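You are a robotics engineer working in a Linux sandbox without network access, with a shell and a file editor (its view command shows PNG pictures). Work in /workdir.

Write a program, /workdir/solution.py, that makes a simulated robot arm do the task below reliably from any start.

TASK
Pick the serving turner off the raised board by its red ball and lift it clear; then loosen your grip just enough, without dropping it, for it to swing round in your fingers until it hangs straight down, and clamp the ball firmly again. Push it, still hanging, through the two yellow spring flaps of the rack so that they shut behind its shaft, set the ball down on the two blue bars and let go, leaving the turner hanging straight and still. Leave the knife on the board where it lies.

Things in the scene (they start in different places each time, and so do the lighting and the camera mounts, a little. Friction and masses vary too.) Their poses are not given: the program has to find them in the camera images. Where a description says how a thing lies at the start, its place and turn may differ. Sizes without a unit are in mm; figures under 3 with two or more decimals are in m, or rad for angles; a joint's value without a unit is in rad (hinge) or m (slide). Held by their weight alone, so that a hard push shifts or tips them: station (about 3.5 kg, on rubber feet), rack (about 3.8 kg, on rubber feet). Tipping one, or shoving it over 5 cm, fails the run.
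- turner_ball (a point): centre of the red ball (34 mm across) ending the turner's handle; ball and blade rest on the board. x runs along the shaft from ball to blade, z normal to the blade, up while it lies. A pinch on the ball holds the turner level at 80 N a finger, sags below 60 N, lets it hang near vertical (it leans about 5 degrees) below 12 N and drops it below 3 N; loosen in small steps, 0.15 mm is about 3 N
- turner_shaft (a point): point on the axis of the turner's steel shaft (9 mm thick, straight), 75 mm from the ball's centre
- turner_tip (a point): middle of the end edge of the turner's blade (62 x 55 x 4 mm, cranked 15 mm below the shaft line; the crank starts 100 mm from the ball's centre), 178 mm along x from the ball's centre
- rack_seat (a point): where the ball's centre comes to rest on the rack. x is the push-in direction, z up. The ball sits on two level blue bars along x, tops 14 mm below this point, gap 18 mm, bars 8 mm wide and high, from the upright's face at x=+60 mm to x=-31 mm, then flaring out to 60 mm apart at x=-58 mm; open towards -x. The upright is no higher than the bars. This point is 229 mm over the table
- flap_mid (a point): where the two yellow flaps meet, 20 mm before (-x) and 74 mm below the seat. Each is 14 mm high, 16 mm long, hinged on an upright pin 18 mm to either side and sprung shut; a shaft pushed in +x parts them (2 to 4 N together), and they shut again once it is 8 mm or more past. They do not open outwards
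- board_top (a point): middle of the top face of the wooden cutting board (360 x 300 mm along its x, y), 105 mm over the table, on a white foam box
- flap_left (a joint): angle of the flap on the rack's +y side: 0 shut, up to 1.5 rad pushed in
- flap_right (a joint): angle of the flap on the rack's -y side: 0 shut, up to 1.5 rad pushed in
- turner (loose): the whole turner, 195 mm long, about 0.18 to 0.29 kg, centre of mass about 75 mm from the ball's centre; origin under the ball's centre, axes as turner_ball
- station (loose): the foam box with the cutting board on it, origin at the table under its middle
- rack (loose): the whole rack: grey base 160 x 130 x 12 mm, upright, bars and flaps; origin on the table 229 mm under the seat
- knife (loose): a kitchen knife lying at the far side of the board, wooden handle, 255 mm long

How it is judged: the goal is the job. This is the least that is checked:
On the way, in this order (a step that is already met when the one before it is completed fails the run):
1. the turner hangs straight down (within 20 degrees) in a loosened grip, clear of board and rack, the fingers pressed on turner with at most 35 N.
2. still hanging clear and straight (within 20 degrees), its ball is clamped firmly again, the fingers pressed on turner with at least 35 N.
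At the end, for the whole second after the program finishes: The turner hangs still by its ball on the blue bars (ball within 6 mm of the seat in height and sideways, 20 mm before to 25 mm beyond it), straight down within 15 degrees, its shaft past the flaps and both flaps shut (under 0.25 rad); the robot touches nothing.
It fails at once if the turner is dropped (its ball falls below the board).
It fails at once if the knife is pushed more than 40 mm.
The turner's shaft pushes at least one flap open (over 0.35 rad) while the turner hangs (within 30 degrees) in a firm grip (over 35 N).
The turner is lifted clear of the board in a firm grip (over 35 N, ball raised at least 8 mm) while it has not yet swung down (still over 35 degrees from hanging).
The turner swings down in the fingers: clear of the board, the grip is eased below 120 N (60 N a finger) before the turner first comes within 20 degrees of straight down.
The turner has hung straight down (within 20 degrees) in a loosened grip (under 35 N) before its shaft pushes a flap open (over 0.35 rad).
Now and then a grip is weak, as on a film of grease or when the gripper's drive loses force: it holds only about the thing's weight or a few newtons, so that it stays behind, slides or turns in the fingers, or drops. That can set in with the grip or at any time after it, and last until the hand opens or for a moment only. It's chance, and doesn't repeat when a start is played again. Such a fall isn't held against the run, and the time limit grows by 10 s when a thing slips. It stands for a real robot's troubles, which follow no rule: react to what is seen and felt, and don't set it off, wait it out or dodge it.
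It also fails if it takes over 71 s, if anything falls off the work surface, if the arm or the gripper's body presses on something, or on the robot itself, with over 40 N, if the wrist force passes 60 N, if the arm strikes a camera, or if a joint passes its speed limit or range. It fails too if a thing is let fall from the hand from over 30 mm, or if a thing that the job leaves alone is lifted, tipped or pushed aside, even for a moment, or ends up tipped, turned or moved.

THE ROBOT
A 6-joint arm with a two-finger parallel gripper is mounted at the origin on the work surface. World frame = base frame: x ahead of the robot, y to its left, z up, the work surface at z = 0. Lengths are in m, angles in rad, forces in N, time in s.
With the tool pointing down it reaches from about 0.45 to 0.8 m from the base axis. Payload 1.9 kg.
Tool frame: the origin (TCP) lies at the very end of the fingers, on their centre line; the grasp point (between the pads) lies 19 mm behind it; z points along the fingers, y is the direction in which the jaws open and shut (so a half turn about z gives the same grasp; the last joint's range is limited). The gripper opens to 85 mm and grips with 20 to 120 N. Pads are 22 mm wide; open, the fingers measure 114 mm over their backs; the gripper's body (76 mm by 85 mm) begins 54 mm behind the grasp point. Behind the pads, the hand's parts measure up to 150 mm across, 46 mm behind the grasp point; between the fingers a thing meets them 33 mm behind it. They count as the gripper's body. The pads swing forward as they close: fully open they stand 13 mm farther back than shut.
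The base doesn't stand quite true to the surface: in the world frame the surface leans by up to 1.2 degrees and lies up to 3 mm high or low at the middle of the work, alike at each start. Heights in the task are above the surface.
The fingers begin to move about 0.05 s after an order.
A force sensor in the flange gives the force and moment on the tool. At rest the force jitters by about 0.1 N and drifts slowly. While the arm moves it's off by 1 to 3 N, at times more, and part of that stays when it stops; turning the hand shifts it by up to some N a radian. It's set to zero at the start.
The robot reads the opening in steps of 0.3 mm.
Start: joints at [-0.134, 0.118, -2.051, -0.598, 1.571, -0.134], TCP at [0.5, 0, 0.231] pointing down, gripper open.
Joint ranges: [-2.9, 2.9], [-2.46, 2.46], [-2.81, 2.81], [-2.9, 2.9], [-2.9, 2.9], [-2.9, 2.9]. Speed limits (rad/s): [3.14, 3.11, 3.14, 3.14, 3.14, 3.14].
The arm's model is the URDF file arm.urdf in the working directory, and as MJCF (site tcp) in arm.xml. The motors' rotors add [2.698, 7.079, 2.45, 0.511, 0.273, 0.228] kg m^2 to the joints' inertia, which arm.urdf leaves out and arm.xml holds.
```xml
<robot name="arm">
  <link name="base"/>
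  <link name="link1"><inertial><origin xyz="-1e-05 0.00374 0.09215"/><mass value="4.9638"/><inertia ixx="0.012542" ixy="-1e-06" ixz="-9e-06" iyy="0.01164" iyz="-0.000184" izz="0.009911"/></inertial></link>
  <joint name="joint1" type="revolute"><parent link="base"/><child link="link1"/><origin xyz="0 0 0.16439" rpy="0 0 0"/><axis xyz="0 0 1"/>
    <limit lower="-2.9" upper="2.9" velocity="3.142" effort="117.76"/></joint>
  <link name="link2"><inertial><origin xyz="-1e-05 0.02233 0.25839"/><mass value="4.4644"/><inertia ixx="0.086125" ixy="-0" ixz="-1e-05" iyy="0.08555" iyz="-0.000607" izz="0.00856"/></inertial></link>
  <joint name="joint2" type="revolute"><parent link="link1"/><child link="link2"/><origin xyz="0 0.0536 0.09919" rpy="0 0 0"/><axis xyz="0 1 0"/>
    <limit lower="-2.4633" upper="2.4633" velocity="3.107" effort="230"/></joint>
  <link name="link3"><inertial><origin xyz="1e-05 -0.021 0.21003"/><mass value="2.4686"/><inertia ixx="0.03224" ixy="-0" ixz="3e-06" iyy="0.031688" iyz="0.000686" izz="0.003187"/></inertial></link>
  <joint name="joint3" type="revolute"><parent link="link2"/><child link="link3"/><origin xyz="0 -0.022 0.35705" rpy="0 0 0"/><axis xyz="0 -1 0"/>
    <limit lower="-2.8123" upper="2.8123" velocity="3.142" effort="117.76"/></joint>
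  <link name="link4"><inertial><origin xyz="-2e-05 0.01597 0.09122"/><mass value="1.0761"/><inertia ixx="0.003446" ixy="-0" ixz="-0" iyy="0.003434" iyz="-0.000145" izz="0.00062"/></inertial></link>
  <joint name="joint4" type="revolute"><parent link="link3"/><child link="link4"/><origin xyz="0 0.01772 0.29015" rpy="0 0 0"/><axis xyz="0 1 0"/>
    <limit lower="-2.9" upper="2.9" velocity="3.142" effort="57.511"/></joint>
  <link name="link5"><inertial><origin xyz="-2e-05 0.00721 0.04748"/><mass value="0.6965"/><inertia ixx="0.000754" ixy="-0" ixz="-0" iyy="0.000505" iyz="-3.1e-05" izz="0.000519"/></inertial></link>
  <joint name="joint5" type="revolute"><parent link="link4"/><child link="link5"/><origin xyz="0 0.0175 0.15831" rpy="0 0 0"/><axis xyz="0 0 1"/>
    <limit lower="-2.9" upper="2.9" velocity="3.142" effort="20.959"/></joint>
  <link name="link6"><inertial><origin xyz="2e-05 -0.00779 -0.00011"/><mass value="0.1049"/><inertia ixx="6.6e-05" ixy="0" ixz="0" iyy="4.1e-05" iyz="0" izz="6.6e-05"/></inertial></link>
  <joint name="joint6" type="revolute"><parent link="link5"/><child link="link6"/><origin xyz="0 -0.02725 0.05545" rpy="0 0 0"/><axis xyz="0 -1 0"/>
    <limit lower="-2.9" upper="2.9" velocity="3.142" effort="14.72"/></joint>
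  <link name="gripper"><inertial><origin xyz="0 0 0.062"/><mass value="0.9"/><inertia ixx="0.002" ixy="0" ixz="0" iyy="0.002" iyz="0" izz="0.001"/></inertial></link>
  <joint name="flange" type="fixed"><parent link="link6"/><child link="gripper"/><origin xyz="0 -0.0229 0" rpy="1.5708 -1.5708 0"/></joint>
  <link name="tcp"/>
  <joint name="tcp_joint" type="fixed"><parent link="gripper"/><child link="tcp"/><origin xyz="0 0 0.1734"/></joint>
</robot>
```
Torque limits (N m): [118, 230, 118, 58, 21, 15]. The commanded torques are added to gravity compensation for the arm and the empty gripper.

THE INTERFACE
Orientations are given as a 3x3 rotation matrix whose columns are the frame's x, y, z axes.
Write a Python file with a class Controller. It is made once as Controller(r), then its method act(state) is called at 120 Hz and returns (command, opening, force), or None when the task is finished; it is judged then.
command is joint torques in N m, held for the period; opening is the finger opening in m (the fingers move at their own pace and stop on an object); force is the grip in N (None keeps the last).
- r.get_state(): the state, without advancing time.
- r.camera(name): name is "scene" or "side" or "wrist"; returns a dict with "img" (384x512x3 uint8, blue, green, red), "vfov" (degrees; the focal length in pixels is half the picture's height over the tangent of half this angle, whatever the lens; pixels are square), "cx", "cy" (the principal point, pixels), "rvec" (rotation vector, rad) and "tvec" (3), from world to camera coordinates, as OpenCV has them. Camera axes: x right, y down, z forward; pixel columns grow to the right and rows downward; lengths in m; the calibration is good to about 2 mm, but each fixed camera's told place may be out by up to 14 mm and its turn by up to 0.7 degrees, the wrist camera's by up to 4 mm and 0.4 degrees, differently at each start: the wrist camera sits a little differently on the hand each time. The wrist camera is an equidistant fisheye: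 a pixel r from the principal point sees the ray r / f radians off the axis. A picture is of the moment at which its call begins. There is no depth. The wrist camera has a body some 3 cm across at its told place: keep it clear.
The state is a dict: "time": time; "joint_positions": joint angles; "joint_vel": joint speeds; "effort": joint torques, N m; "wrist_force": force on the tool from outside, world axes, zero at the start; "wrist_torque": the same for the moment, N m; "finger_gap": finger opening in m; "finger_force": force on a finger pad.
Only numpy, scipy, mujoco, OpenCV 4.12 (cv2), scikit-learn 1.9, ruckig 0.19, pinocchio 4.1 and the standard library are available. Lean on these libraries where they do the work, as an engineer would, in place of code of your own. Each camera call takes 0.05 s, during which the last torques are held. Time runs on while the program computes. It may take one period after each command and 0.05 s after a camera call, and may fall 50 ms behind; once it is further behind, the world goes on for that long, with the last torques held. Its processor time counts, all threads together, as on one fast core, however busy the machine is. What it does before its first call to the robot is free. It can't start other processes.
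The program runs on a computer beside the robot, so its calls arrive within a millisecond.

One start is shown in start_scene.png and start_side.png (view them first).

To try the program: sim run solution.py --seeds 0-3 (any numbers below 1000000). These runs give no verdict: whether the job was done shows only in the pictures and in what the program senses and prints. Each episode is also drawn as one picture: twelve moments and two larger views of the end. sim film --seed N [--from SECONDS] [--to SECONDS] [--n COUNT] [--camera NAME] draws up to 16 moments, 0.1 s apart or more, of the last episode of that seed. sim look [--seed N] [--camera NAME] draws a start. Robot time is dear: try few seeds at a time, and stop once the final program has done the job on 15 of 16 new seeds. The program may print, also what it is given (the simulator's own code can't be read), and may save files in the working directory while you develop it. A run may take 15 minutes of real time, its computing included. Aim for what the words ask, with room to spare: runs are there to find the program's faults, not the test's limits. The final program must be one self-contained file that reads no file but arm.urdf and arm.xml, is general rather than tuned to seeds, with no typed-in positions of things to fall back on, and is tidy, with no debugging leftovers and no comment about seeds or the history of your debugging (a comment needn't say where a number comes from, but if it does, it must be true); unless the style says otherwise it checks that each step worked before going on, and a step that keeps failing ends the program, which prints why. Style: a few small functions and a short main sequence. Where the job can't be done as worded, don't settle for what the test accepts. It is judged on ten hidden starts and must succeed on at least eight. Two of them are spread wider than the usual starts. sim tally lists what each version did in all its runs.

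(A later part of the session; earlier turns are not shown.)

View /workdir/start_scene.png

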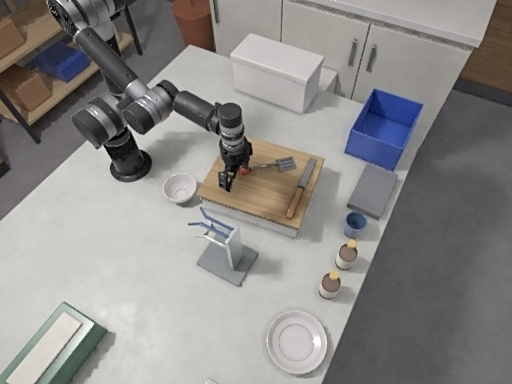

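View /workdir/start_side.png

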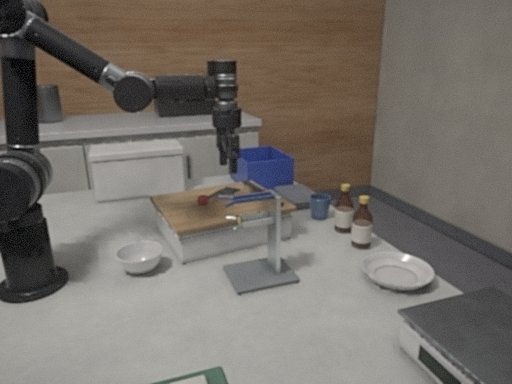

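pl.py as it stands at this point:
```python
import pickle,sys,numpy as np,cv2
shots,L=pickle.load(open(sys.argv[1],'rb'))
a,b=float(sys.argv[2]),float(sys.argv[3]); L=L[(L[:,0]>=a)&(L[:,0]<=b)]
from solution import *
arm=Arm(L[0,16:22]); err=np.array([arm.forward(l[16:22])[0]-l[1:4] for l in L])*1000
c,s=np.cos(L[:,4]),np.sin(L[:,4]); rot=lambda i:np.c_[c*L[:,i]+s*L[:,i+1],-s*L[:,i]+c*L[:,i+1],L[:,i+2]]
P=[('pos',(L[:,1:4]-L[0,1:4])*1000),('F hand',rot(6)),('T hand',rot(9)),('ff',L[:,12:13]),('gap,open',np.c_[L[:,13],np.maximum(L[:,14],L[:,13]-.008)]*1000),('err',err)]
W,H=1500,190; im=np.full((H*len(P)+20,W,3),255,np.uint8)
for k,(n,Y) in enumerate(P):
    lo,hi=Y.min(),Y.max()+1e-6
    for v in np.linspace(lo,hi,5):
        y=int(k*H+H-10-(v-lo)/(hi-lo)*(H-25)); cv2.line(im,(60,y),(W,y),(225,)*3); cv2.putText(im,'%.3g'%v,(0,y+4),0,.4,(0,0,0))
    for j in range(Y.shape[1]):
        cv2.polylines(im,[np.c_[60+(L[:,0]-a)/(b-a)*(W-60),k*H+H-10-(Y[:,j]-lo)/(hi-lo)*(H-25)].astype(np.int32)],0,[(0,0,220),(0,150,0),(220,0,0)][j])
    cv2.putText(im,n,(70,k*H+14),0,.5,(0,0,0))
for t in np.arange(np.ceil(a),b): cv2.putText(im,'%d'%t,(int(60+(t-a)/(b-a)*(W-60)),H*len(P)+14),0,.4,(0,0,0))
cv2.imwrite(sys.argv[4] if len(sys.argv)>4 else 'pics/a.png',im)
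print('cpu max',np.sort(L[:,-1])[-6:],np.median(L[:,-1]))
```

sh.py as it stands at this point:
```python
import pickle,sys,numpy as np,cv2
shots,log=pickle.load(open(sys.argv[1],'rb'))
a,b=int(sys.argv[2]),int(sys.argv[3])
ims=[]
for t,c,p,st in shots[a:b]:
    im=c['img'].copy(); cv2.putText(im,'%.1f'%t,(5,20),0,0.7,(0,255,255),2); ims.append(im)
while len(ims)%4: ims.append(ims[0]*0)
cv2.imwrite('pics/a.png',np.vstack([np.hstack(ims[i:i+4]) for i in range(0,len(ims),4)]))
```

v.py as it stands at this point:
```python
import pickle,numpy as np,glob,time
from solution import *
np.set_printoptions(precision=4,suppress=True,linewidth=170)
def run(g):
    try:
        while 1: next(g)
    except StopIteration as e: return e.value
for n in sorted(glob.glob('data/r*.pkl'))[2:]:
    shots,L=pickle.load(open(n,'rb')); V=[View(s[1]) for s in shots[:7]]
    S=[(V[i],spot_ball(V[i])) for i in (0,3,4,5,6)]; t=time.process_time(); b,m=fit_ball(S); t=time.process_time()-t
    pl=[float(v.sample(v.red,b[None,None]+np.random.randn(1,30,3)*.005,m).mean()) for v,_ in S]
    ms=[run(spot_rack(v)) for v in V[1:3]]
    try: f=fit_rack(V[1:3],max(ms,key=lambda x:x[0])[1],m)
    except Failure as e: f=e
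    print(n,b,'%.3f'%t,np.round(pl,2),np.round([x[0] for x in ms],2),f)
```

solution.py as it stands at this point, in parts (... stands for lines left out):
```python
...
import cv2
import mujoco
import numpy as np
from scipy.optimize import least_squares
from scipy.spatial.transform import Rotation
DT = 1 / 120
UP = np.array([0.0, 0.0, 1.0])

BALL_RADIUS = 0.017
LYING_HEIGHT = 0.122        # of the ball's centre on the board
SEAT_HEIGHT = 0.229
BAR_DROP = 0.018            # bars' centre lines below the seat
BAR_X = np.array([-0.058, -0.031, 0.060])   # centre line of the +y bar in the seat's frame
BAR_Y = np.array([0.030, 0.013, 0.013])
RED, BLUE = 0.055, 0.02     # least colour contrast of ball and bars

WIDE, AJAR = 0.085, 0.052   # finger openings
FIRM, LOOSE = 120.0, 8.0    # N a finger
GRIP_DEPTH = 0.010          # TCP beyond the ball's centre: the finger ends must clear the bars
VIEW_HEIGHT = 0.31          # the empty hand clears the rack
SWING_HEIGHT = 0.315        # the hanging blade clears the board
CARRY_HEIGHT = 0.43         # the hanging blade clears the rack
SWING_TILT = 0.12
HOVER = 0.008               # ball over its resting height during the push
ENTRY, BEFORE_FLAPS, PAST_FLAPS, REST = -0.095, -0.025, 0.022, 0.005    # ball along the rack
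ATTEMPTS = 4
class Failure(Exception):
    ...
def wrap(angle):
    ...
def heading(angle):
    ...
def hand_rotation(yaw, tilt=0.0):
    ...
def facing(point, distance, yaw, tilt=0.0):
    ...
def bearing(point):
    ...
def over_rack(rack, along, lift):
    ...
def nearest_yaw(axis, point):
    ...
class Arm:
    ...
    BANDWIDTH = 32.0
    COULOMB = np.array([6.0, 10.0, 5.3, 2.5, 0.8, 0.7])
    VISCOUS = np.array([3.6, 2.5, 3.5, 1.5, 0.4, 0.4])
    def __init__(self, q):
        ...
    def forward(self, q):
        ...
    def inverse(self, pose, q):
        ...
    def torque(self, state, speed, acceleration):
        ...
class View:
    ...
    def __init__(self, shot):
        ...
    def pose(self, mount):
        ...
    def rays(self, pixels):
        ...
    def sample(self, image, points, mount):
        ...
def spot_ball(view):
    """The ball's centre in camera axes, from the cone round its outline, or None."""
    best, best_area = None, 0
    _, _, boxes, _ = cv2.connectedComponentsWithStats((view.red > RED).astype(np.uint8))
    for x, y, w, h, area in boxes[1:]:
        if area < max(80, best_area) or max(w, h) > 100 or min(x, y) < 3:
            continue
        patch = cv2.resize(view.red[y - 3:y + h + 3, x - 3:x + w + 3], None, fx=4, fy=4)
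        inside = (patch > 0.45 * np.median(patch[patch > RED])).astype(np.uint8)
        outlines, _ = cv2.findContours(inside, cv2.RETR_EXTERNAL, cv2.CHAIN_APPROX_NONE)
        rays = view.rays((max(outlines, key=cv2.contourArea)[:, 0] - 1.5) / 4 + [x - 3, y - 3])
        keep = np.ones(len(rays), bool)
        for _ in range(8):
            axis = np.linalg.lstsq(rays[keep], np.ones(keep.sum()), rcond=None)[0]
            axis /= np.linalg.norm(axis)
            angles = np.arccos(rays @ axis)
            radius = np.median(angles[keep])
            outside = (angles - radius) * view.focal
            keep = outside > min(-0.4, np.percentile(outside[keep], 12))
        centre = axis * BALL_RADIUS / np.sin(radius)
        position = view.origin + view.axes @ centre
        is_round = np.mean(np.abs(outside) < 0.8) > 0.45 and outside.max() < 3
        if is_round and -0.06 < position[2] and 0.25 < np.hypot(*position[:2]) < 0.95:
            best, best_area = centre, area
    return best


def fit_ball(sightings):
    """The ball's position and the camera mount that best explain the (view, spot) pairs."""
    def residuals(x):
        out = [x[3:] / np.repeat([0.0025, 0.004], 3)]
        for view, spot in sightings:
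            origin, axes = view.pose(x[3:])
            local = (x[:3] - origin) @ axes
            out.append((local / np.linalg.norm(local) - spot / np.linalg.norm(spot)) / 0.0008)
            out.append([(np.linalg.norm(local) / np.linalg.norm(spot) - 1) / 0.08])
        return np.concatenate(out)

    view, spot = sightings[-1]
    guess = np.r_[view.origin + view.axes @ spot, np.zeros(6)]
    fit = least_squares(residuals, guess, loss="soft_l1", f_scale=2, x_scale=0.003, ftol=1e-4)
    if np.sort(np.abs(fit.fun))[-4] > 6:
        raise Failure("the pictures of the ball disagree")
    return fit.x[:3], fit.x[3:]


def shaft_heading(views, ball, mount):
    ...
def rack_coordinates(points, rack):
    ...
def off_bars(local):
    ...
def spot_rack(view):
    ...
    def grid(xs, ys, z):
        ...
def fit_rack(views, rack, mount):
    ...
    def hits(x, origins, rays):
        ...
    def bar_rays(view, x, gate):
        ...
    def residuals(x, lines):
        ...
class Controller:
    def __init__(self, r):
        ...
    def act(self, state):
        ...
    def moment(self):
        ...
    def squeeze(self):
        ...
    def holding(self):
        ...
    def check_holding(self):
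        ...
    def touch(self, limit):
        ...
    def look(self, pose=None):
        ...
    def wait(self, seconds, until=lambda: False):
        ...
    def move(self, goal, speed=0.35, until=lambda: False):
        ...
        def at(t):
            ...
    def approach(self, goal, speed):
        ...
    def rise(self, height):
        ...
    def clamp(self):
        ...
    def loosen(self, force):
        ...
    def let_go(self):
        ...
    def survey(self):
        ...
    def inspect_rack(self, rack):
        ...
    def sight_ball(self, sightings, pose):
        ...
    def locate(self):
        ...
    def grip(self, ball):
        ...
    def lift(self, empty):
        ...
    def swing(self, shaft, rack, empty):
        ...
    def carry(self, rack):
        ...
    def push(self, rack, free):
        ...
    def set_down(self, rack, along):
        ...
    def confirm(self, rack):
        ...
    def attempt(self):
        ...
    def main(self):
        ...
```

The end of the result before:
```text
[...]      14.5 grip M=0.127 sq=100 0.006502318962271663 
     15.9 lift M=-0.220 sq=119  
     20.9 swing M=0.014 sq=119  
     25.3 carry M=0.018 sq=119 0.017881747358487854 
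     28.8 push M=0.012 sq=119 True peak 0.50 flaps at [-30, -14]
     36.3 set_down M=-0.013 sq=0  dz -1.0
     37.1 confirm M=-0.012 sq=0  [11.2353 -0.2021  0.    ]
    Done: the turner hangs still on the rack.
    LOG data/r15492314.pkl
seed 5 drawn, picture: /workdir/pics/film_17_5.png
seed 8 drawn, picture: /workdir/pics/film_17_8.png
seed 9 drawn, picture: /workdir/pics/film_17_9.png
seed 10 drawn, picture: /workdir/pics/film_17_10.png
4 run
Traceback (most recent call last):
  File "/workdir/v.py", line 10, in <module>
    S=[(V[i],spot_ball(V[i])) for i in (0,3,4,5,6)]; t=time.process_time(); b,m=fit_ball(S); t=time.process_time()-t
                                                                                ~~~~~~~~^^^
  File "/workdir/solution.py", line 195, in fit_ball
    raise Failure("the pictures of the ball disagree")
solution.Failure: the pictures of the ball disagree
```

```bash
cd /workdir; sed 's/    if np.sort(np.abs(fit.fun))\[-4\] > 6:/    print(fit.nfev,fit.status,np.abs(fit.fun).max().round(1))\n    if 0:/' solution.py > t.py; sed -i 's/from solution/from t/' v.py; python3 v.py; python3 pl.py data/r15495214.pkl 14 40;  python3 pl.py data/r15492314.pkl 13 37 pics/b.png
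```

View /workdir/pics/a.png

```text
9 2 2.8
data/r15197274.pkl [0.5547 0.1568 0.1229] 0.010 [0.2  0.22 0.21 0.21 0.22] [0.88 0.86] [ 0.556  -0.2603  0.2285 -0.3601]
11 2 1.7
data/r15198363.pkl [ 0.433  -0.2803  0.1201] 0.013 [0.21 0.23 0.22 0.22 0.23] [0.85 0.9 ] [ 0.5799  0.2351  0.2294 -0.2737]
84 2 503.7
data/r15198389.pkl [0.6402 0.1314 0.1318] 0.094 [0.01 0.19 0.14 0.   0.02] [0.91 0.9 ] the pictures of the rack disagree
13 2 1.8
data/r15198412.pkl [ 0.4315 -0.2379  0.1206] 0.015 [0.17 0.2  0.18 0.2  0.21] [0.84 0.88] [ 0.5624  0.1694  0.2298 -0.0718]
12 2 1.0
data/r15340746.pkl [ 0.3766 -0.1961  0.1193] 0.014 [0.14 0.23 0.24 0.24 0.23] [0.86 0.89] [0.5219 0.1405 0.2289 0.2637]
14 2 1.1
data/r15341081.pkl [0.39   0.2413 0.121 ] 0.016 [0.22 0.23 0.23 0.23 0.23] [0.91 0.89] [ 0.4594 -0.1539  0.2273 -0.1344]
11 2 2.9
data/r15342226.pkl [0.4601 0.1911 0.1212] 0.013 [0.2  0.19 0.19 0.2  0.2 ] [0.87 0.86] [ 0.6168 -0.2949  0.2294 -0.263 ]
13 2 1.4
data/r15360948.pkl [ 0.388  -0.1921  0.1202] 0.014 [0.17 0.23 0.23 0.23 0.23] [0.26 0.09] too little of the rack's bars is seen
10 2 3.1
data/r15492314.pkl [0.5485 0.0385 0.1212] 0.012 [0.22 0.22 0.22 0.21 0.23] [0.91 0.87] [ 0.5298 -0.2222  0.2303  0.2793]
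12 2 1.1
data/r15493925.pkl [0.4287 0.1618 0.121 ] 0.013 [0.23 0.24 0.22 0.25 0.24] [0.91 0.85] [ 0.516  -0.2314  0.228  -0.1054]
cpu max [0.00601463 0.00605429 0.00655729 0.00829198 0.0085866  0.04772553] 0.0
cpu max [0.00554975 0.00609438 0.00679755 0.00688389 0.00700701 0.02658228] 0.0
Traceback (most recent call last):
  File "/workdir/v.py", line 10, in <module>
    S=[(V[i],spot_ball(V[i])) for i in (0,3,4,5,6)]; t=time.process_time(); b,m=fit_ball(S); t=time.process_time()-t
                                                                                ~~~~~~~~^^^
  File "/workdir/t.py", line 193, in fit_ball
    fit = least_squares(residuals, guess, loss="soft_l1", f_scale=2, x_scale=0.003, ftol=1e-4)
  File "/workdir/t.py", line 187, in residuals
    out.append((local / np.linalg.norm(local) - spot / np.linalg.norm(spot)) / 0.0008)
                                                       ~~~~~~~~~~~~~~^^^^^^
TypeError: unsupported operand type(s) for *: 'NoneType' and 'NoneType'
```

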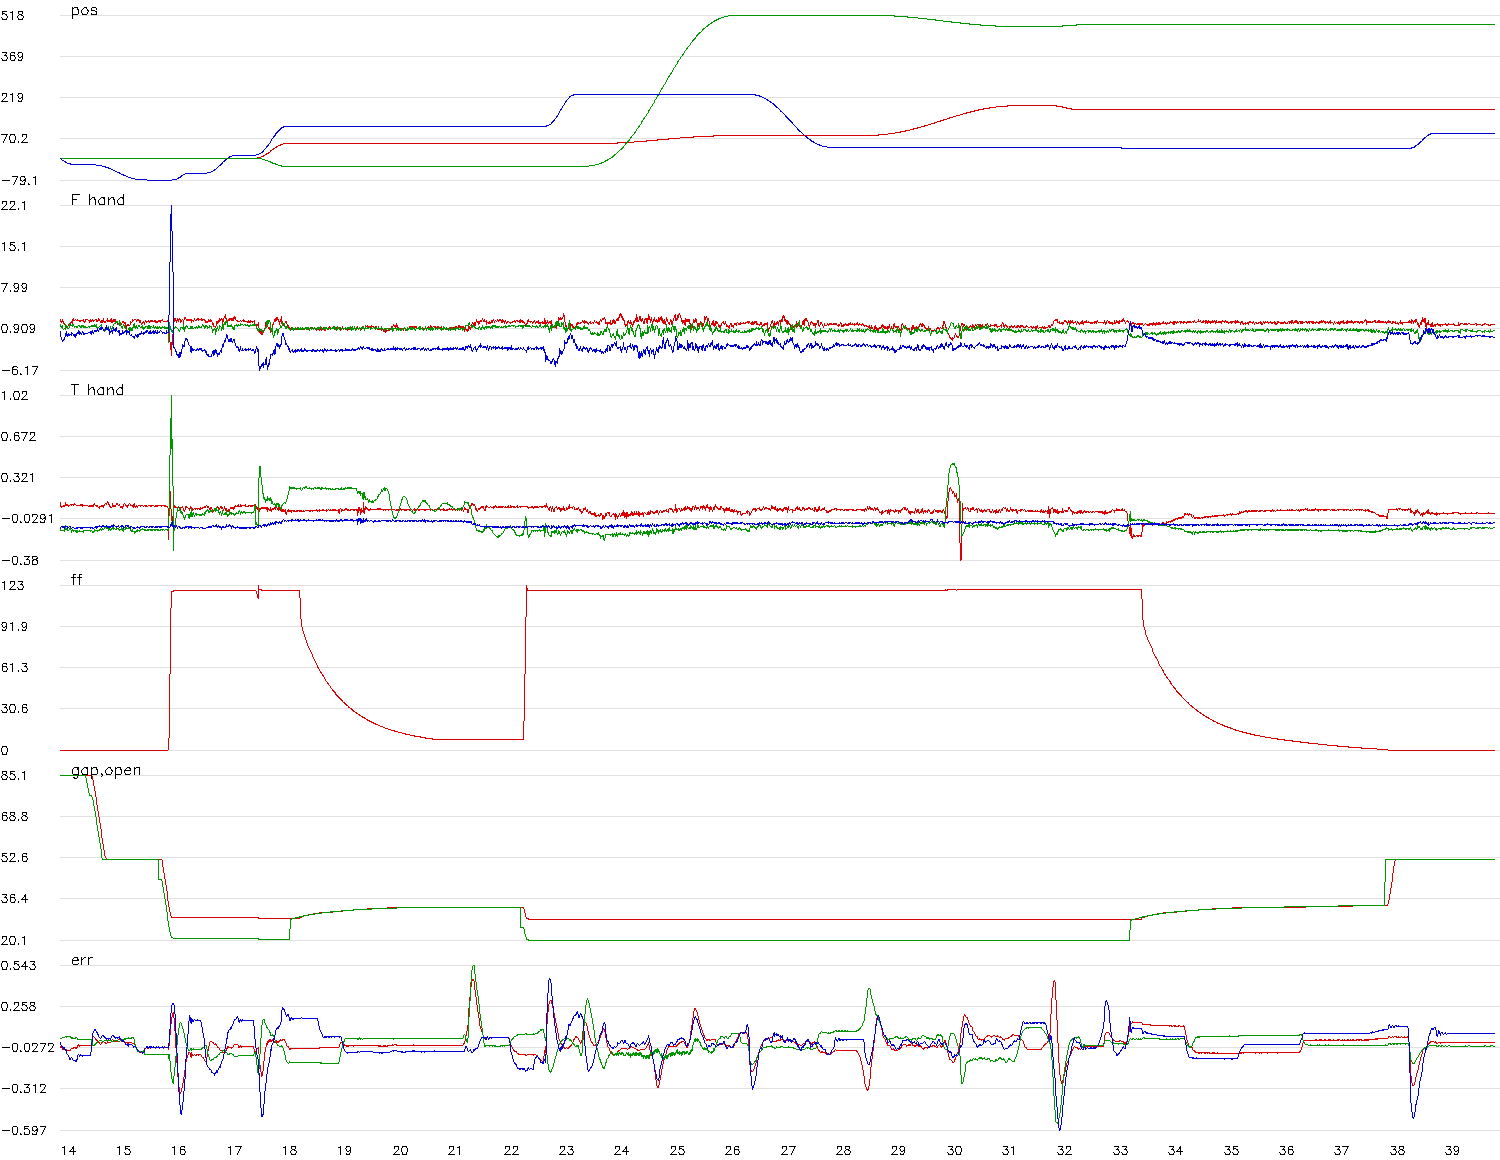

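```bash
cd /workdir; sed 's/        if is_round and/        CAND.append((x,y,w,h,area,np.median(patch[patch > RED]),np.mean(np.abs(outside) < 0.8),outside.max(),*position,is_round and -0.06 < position[2] and 0.25 < np.hypot(*position[:2]) < 0.95))\n        if is_round and/; s/max(80, best_area)/80/' solution.py > t.py; echo "CAND=[]" >> t.py
cat > v2.py <<'EOF'
import pickle,numpy as np,glob
from t import *
np.set_printoptions(precision=2,suppress=True,linewidth=170)
good=[]
for n in sorted(glob.glob('data/r*.pkl')):
    shots,L=pickle.load(open(n,'rb'))
    for i,s in enumerate(shots[:10]):
        CAND.clear(); spot_ball(View(s[1]))
        for c in CAND:
            if c[-1] and c[5]>0.15: good.append(c)
            elif c[-1] or c[5]>0.1: print(n,i,np.array(c,float))
g=np.array(good,float); print(len(g),g.min(0),g.max(0))
EOF
python3 v2.py
```

```text
data/r14796397.pkl 9 [ 258.    221.     65.     71.   3589.      0.23    0.43    1.28    0.63    0.11    0.13    0.  ]
data/r14799768.pkl 0 [384.   212.    17.    19.   256.     0.14   0.87   0.26   0.43  -0.24   0.12   1.  ]
data/r14799768.pkl 9 [ 250.    221.     63.     67.   3288.      0.21    0.41    1.5     0.44   -0.23    0.12    0.  ]
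data/r15198389.pkl 0 [ 22.   338.    32.    30.   595.     0.07   0.46   1.5    0.45   0.2    0.46   1.  ]
data/r15198412.pkl 0 [384.   212.    17.    19.   257.     0.14   0.86   0.36   0.43  -0.24   0.12   1.  ]
data/r15340746.pkl 0 [359.   239.    12.    17.   151.     0.14   0.63   0.32   0.36  -0.2    0.1    1.  ]
data/r15340746.pkl 1 [507.    72.     5.    20.    81.     0.14   0.55   0.3    0.38  -0.19   0.12   1.  ]
data/r15342226.pkl 3 [435.   265.    10.    16.   103.     0.07   0.47   0.79   0.76   0.12   0.17   1.  ]
data/r15493925.pkl 1 [ 24.   191.    17.    20.   125.     0.06   0.65   0.77   0.8   -0.15   0.17   1.  ]
data/r15495204.pkl 0 [471.   158.    16.    17.   214.     0.14   0.93   0.23   0.54  -0.43   0.11   1.  ]
data/r15495204.pkl 5 [255.   151.    30.    28.   638.     0.15   0.93   0.47   0.54  -0.43   0.12   1.  ]
data/r15495204.pkl 8 [ 257.    183.     47.     47.   1720.      0.14    1.      0.59    0.44    0.14    0.22    1.  ]
data/r15495204.pkl 9 [ 257.    183.     47.     47.   1722.      0.14    1.      0.59    0.44    0.14    0.22    1.  ]
103 [  6.    13.    15.    18.   212.     0.15   0.5    0.26   0.37  -0.43   0.09   1.  ] [ 403.    295.     53.     57.   2257.      0.25    1.      1.2     0.64    0.29    0.22    1.  ]
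```

```bash
cd /workdir; python3 - <<'EOF'
s=open('solution.py').read()
s=s.replace("0.055, 0.02 ","0.07, 0.02  ")
s=s.replace("best, best_area = None, 0\n","best, best_redness = None, 1.35 * RED\n")
s=s.replace("area < max(80, best_area) or max(w, h) > 100 or min(x, y) < 3:","area < 100 or max(w, h) > 100 or min(x, y) < 3:")
s=s.replace('''        inside = (patch > 0.45 * np.median(patch[patch > RED])).astype(np.uint8)
''','''        redness = np.median(view.red[labels == label])
        if redness < best_redness:
            continue
        inside = (patch > 0.45 * redness).astype(np.uint8)
''')
s=s.replace("    _, _, boxes, _ = cv2","    _, labels, boxes, _ = cv2").replace("for x, y, w, h, area in boxes[1:]:","for label, (x, y, w, h, area) in enumerate(boxes[1:], 1):")
s=s.replace("-0.06 < position[2] and","-0.08 < position[2] < 0.3 and").replace("best, best_area = centre, area","best, best_redness = centre, redness")
p='''        patch = cv2.resize(view.red[y - 3:y + h + 3, x - 3:x + w + 3], None, fx=4, fy=4)
'''
s=s.replace(p,"").replace("        inside = (patch",p+"        inside = (patch")
open('solution.py','w').write(s)
EOF
cat > inj.py <<'EOF'

_C2 = Controller
class Controller(_C2):
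    weak = None
    def act(s, st):
        if s.weak == 'slack':
            if s.opening > 0.04: s.weak = 'over'
            elif 0.025 < st['finger_gap'] < 0.0345:
                st = dict(st); st['finger_force'] = float(np.clip(23000 * (0.034 - s.opening), 0, 119)); st['finger_gap'] = max(s.opening, 0.0288)
        out = super().act(st)
        if out is None: return None
        op = out[1]
        if s.weak == 'slack': op = max(op, 0.0334)
        if s.weak == 'drop' and s.t0 + DELAY < st['time'] < s.t0 + DELAY + 0.3: op = 0.037
        return out[0], op, out[2]
_f = getattr(Controller, STEP)
def _g(s, *a):
    if s.weak is None: s.weak = KIND; s.t0 = s.state['time']
    return (yield from _f(s, *a))
setattr(Controller, STEP, _g)
EOF
mk(){ (cat solution.py hook.py; echo "STEP,KIND,DELAY='$2','$3',$4"; cat inj.py) > fault_$1.py; }
mk a clamp slack 0; mk b push slack 0; mk c swing drop 3.3; mk d carry drop 2.0
sim run fault_a.py --seeds 11; sim run fault_b.py --seeds 12;  sim run fault_c.py --seeds 13;  sim run fault_d.py --seeds 14
```

```text
seed 11: ran (66.93 s)
  peaks (forces smoothed over 0.04 s; joint_speed as a share of its limit): {'wrist_N': 11.96, 'joint_speed': 0.69}
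  printed:
     16.1 locate M=0.000 sq=0 (array([0.3821, 0.4307, 0.1206]), np.float64(4.966507032901985), array([ 0.4073, -0.2483,  0.2279, -0.2938])) [ 0.0007 -0.0027 -0.0024  0.0029 -0.0049 -0.0019]
     17.6 grip M=0.000 sq=119 0.0026060811394747626 
    At 22.3 s: the grip did not hold the turner level.
     40.3 locate M=0.002 sq=0 (array([0.382 , 0.4306, 0.1206]), np.float64(4.964570912046006), array([ 0.4072, -0.2482,  0.2278, -0.2957])) [ 0.0007 -0.0027 -0.0024  0.0029 -0.0049 -0.0019]
     41.8 grip M=0.047 sq=101 0.0018868323542745678 
     43.2 lift M=-0.124 sq=119  
     48.1 swing M=0.016 sq=119  
     54.0 carry M=-0.007 sq=119 -0.006953057526773524 
     57.4 push M=-0.005 sq=119 True peak 0.52 flaps at [-25, -10]
     64.8 set_down M=-0.003 sq=0  dz -0.1
     65.6 confirm M=-0.002 sq=0  [ 8.251  -0.1491  0.    ]
    Done: the turner hangs still on the rack.
    LOG data/r15631370.pkl
seed 11 drawn, picture: /workdir/pics/film_18_11.png
1 run
seed 12: ran (64.48 s)
  peaks (forces smoothed over 0.04 s; joint_speed as a share of its limit): {'wrist_N': 13.04, 'joint_speed': 0.7}
  printed:
     16.3 locate M=-0.036 sq=0 (array([ 0.3804, -0.2304,  0.1194]), np.float64(0.6565620411222503), array([ 0.5066,  0.1475,  0.2292, -0.3029])) [ 0.0011 -0.0012  0.     -0.003   0.0026 -0.0022]
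     17.8 grip M=0.078 sq=99 -0.03314314561972806 
     19.3 lift M=0.174 sq=119  
     24.2 swing M=-0.041 sq=119  
     28.9 carry M=-0.066 sq=119 -0.06647635410729733 
     32.4 push M=0.208 sq=119 False peak 0.28 flaps at [-15]
     39.6 set_down M=-0.031 sq=0  dz 1.4
    At 39.6 s: the shaft did not get through the flaps.
     51.5 locate M=-0.037 sq=0 (array([0.4774, 0.1562, 0.228 ]), None, array([ 0.507 ,  0.1474,  0.2293, -0.3061])) [ 0.0004 -0.0003  0.0013  0.0005  0.0053  0.    ]
     53.0 grip M=0.037 sq=100 -0.036010424433922786 
     55.0 push M=-0.060 sq=119 True peak 0.49 flaps at [-31, -15]
     62.4 set_down M=-0.036 sq=0  dz -0.1
     63.2 confirm M=-0.034 sq=0  [ 5.3118 -0.5242  0.    ]
    Done: the turner hangs still on the rack.
    LOG data/r15696305.pkl
seed 12 drawn, picture: /workdir/pics/film_19_12.png
1 run
seed 13: stopped at 81.00 s: out of time (81.0 s)
  peaks (forces smoothed over 0.04 s; joint_speed as a share of its limit): {'wrist_N': 13.72, 'joint_speed': 0.69}
  printed:
     12.9 locate M=0.014 sq=0 (array([ 0.491 , -0.0696,  0.1211]), np.float64(5.266715381965036), array([ 0.6129,  0.2044,  0.2301, -0.4026])) [-0.0009 -0.002   0.0026 -0.0034 -0.0012 -0.0002]
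     14.4 grip M=0.204 sq=100 0.012050008635449633 
     15.8 lift M=0.168 sq=119  
     21.6 swing M=0.001 sq=0  
    At 22.2 s: the ball slipped out of the fingers.
     38.1 locate M=0.001 sq=0 (array([ 0.5906, -0.345 ,  0.0168]), np.float64(0.3649696243807208), array([ 0.6129,  0.2046,  0.2308, -0.4026])) [-0.0012 -0.002   0.0007 -0.0035 -0.0014  0.    ]
     39.6 grip M=0.147 sq=98 0.015351799060380481 
    At 45.4 s: the grip did not hold the turner level.
     63.3 locate M=0.010 sq=0 (array([ 0.5903, -0.3441,  0.0172]), np.float64(0.36066021046036906), array([ 0.613 ,  0.2046,  0.2312, -0.403 ])) [-0.0013 -0.0017  0.0007 -0.0029 -0.0012  0.0007]
     64.8 grip M=0.157 sq=97 0.01640401891605914 
     66.2 lift M=0.166 sq=119  
    LOG data/r15779169.pkl
     71.9 swing M=-0.022 sq=119  
     77.6 carry M=-0.015 sq=119 -0.015189981783743528 
seed 13 drawn, picture: /workdir/pics/film_20_13.png
1 run
seed 14: ran (65.99 s)
  peaks (forces smoothed over 0.04 s; joint_speed as a share of its limit): {'wrist_N': 14.54, 'joint_speed': 0.72}
  printed:
     15.7 locate M=0.005 sq=0 (array([0.4764, 0.3164, 0.1225]), np.float64(5.016690255954992), array([ 0.5659, -0.2179,  0.23  , -0.2534])) [ 0.0004 -0.002   0.0008  0.0009  0.002  -0.0002]
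     17.2 grip M=0.002 sq=98 0.006282976441780186 
     18.6 lift M=-0.199 sq=119  
     23.5 swing M=0.036 sq=119  
    At 26.6 s: the ball slipped out of the fingers.
     40.4 locate M=-0.009 sq=0 (array([ 0.3533, -0.2795,  0.0155]), np.float64(1.1597276028965442), array([ 0.5659, -0.2177,  0.2301, -0.2553])) [-0.0004 -0.0021 -0.0011  0.0004  0.0034  0.002 ]
     41.9 grip M=0.052 sq=97 -0.011641969753676353 
     43.4 lift M=-0.208 sq=119  
     49.6 swing M=0.017 sq=119  
     53.0 carry M=0.021 sq=119 0.021221437352493124 
     56.5 push M=0.017 sq=119 True peak 0.44 flaps at [-43, -24]
     63.9 set_down M=-0.006 sq=0  dz 1.4
     64.7 confirm M=-0.005 sq=0  [11.8539  0.4261  0.    ]
    Done: the turner hangs still on the rack.
    LOG data/r15862601.pkl
seed 14 drawn, picture: /workdir/pics/film_21_14.png
1 run
```

View /workdir/pics/film_20_13.png

```bash
cd /workdir; python3 pl.py data/r15779169.pkl 37 47; python3 - <<'EOF'
import pickle,numpy as np
from solution import *
np.set_printoptions(precision=3,suppress=True,linewidth=170)
for n in ('r15631370','r15696305','r15862601','r15493925'):
    shots,L=pickle.load(open(f'data/{n}.pkl','rb'))
    for s in shots[:10]: print(n,round(s[0],1),s[2],spot_ball(View(s[1])) is not None)
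EOF
python3 sh.py data/r15696305.pkl 0 4; cp pics/a.png pics/b.png; python3 pl.py data/r15779169.pkl 37 47
```

View /workdir/pics/a.png

View /workdir/pics/b.png

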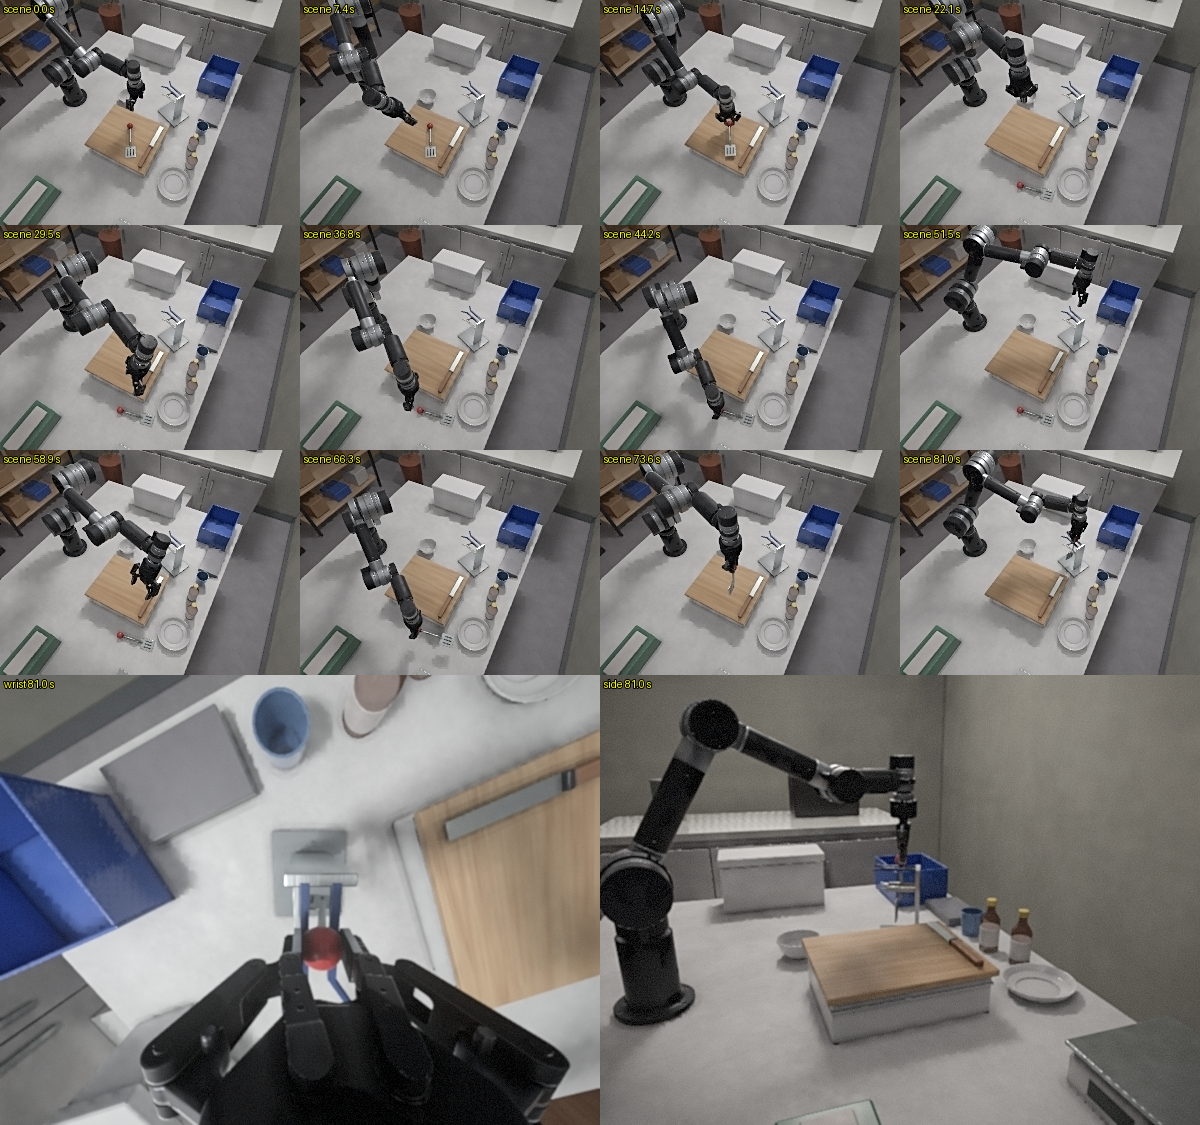

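```text
cpu max [0.00107338 0.00111319 0.00121534 0.00142647 0.00686442 0.03231194] 0.0
r15631370 1.0 [0.56 0.   0.45 0.   0.  ] True
r15631370 2.7 [ 0.424 -0.266  0.308 -1.54  -0.15 ] False
r15631370 5.0 [ 0.435 -0.249  0.308  0.46  -0.15 ] False
r15631370 8.2 [ 0.299  0.526  0.31   2.331 -0.3  ] True
r15631370 9.2 [0.439 0.357 0.31  2.242 0.45 ] True
r15631370 12.4 [ 0.305  0.477  0.31  -0.558  0.45 ] True
r15631370 16.1 [0.382 0.431 0.166 1.825 0.   ] True
r15631370 25.1 [0.56 0.   0.45 0.   0.  ] True
r15631370 26.9 [ 0.412 -0.263  0.308 -1.547 -0.15 ] False
r15631370 29.1 [ 0.423 -0.246  0.308  0.453 -0.15 ] False
r15696305 1.0 [0.56 0.   0.45 0.   0.  ] False
r15696305 2.4 [0.5  0.2  0.45 0.   0.  ] True
r15696305 3.8 [ 0.514  0.143  0.308 -0.709 -0.15 ] False
r15696305 6.1 [ 0.508  0.162  0.308  1.291 -0.15 ] False
r15696305 7.9 [ 0.418 -0.18   0.31   0.866 -0.3  ] True
r15696305 8.9 [ 0.315 -0.302  0.31   0.849  0.45 ] True
r15696305 12.3 [ 0.413 -0.145  0.31  -1.945  0.45 ] True
r15696305 16.3 [ 0.38  -0.23   0.164  0.657  0.   ] True
r15696305 40.9 [0.56 0.   0.45 0.   0.  ] True
r15696305 42.5 [ 0.517  0.143  0.308 -0.711 -0.15 ] True
r15862601 1.0 [0.56 0.   0.45 0.   0.  ] True
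r15862601 2.5 [ 0.57  -0.23   0.308 -1.366 -0.15 ] False
r15862601 4.9 [ 0.578 -0.211  0.308  0.634 -0.15 ] False
r15862601 7.5 [ 0.441  0.387  0.31   2.014 -0.3  ] True
r15862601 8.5 [0.511 0.235 0.31  1.987 0.45 ] True
r15862601 11.7 [ 0.414  0.382  0.31  -0.814  0.45 ] True
r15862601 15.6 [0.476 0.316 0.167 1.875 0.   ] True
r15862601 27.6 [0.56 0.   0.45 0.   0.  ] True
r15862601 29.1 [ 0.57  -0.23   0.308 -1.366 -0.15 ] True
r15862601 31.5 [ 0.578 -0.211  0.308  0.634 -0.15 ] True
r15493925 1.0 [0.56 0.   0.45 0.   0.  ] True
r15493925 2.6 [ 0.516 -0.242  0.308 -1.421 -0.15 ] False
r15493925 4.9 [ 0.524 -0.223  0.308  0.579 -0.15 ] False
r15493925 7.0 [ 0.418  0.218  0.31   1.761 -0.3  ] True
r15493925 8.0 [0.445 0.073 0.31  1.76  0.45 ] True
r15493925 11.4 [ 0.383  0.24   0.31  -1.041  0.45 ] True
r15493925 14.7 [0.429 0.162 0.166 0.879 0.   ] True
r15493925 38.4 [ 0.521 -0.232  0.278 -0.105  0.   ] True
r15493925 38.5 [ 0.521 -0.232  0.278 -0.105  0.   ] True
r15493925 38.6 [ 0.521 -0.232  0.278 -0.105  0.   ] True
cpu max [0.00107338 0.00111319 0.00121534 0.00142647 0.00686442 0.03231194] 0.0
```

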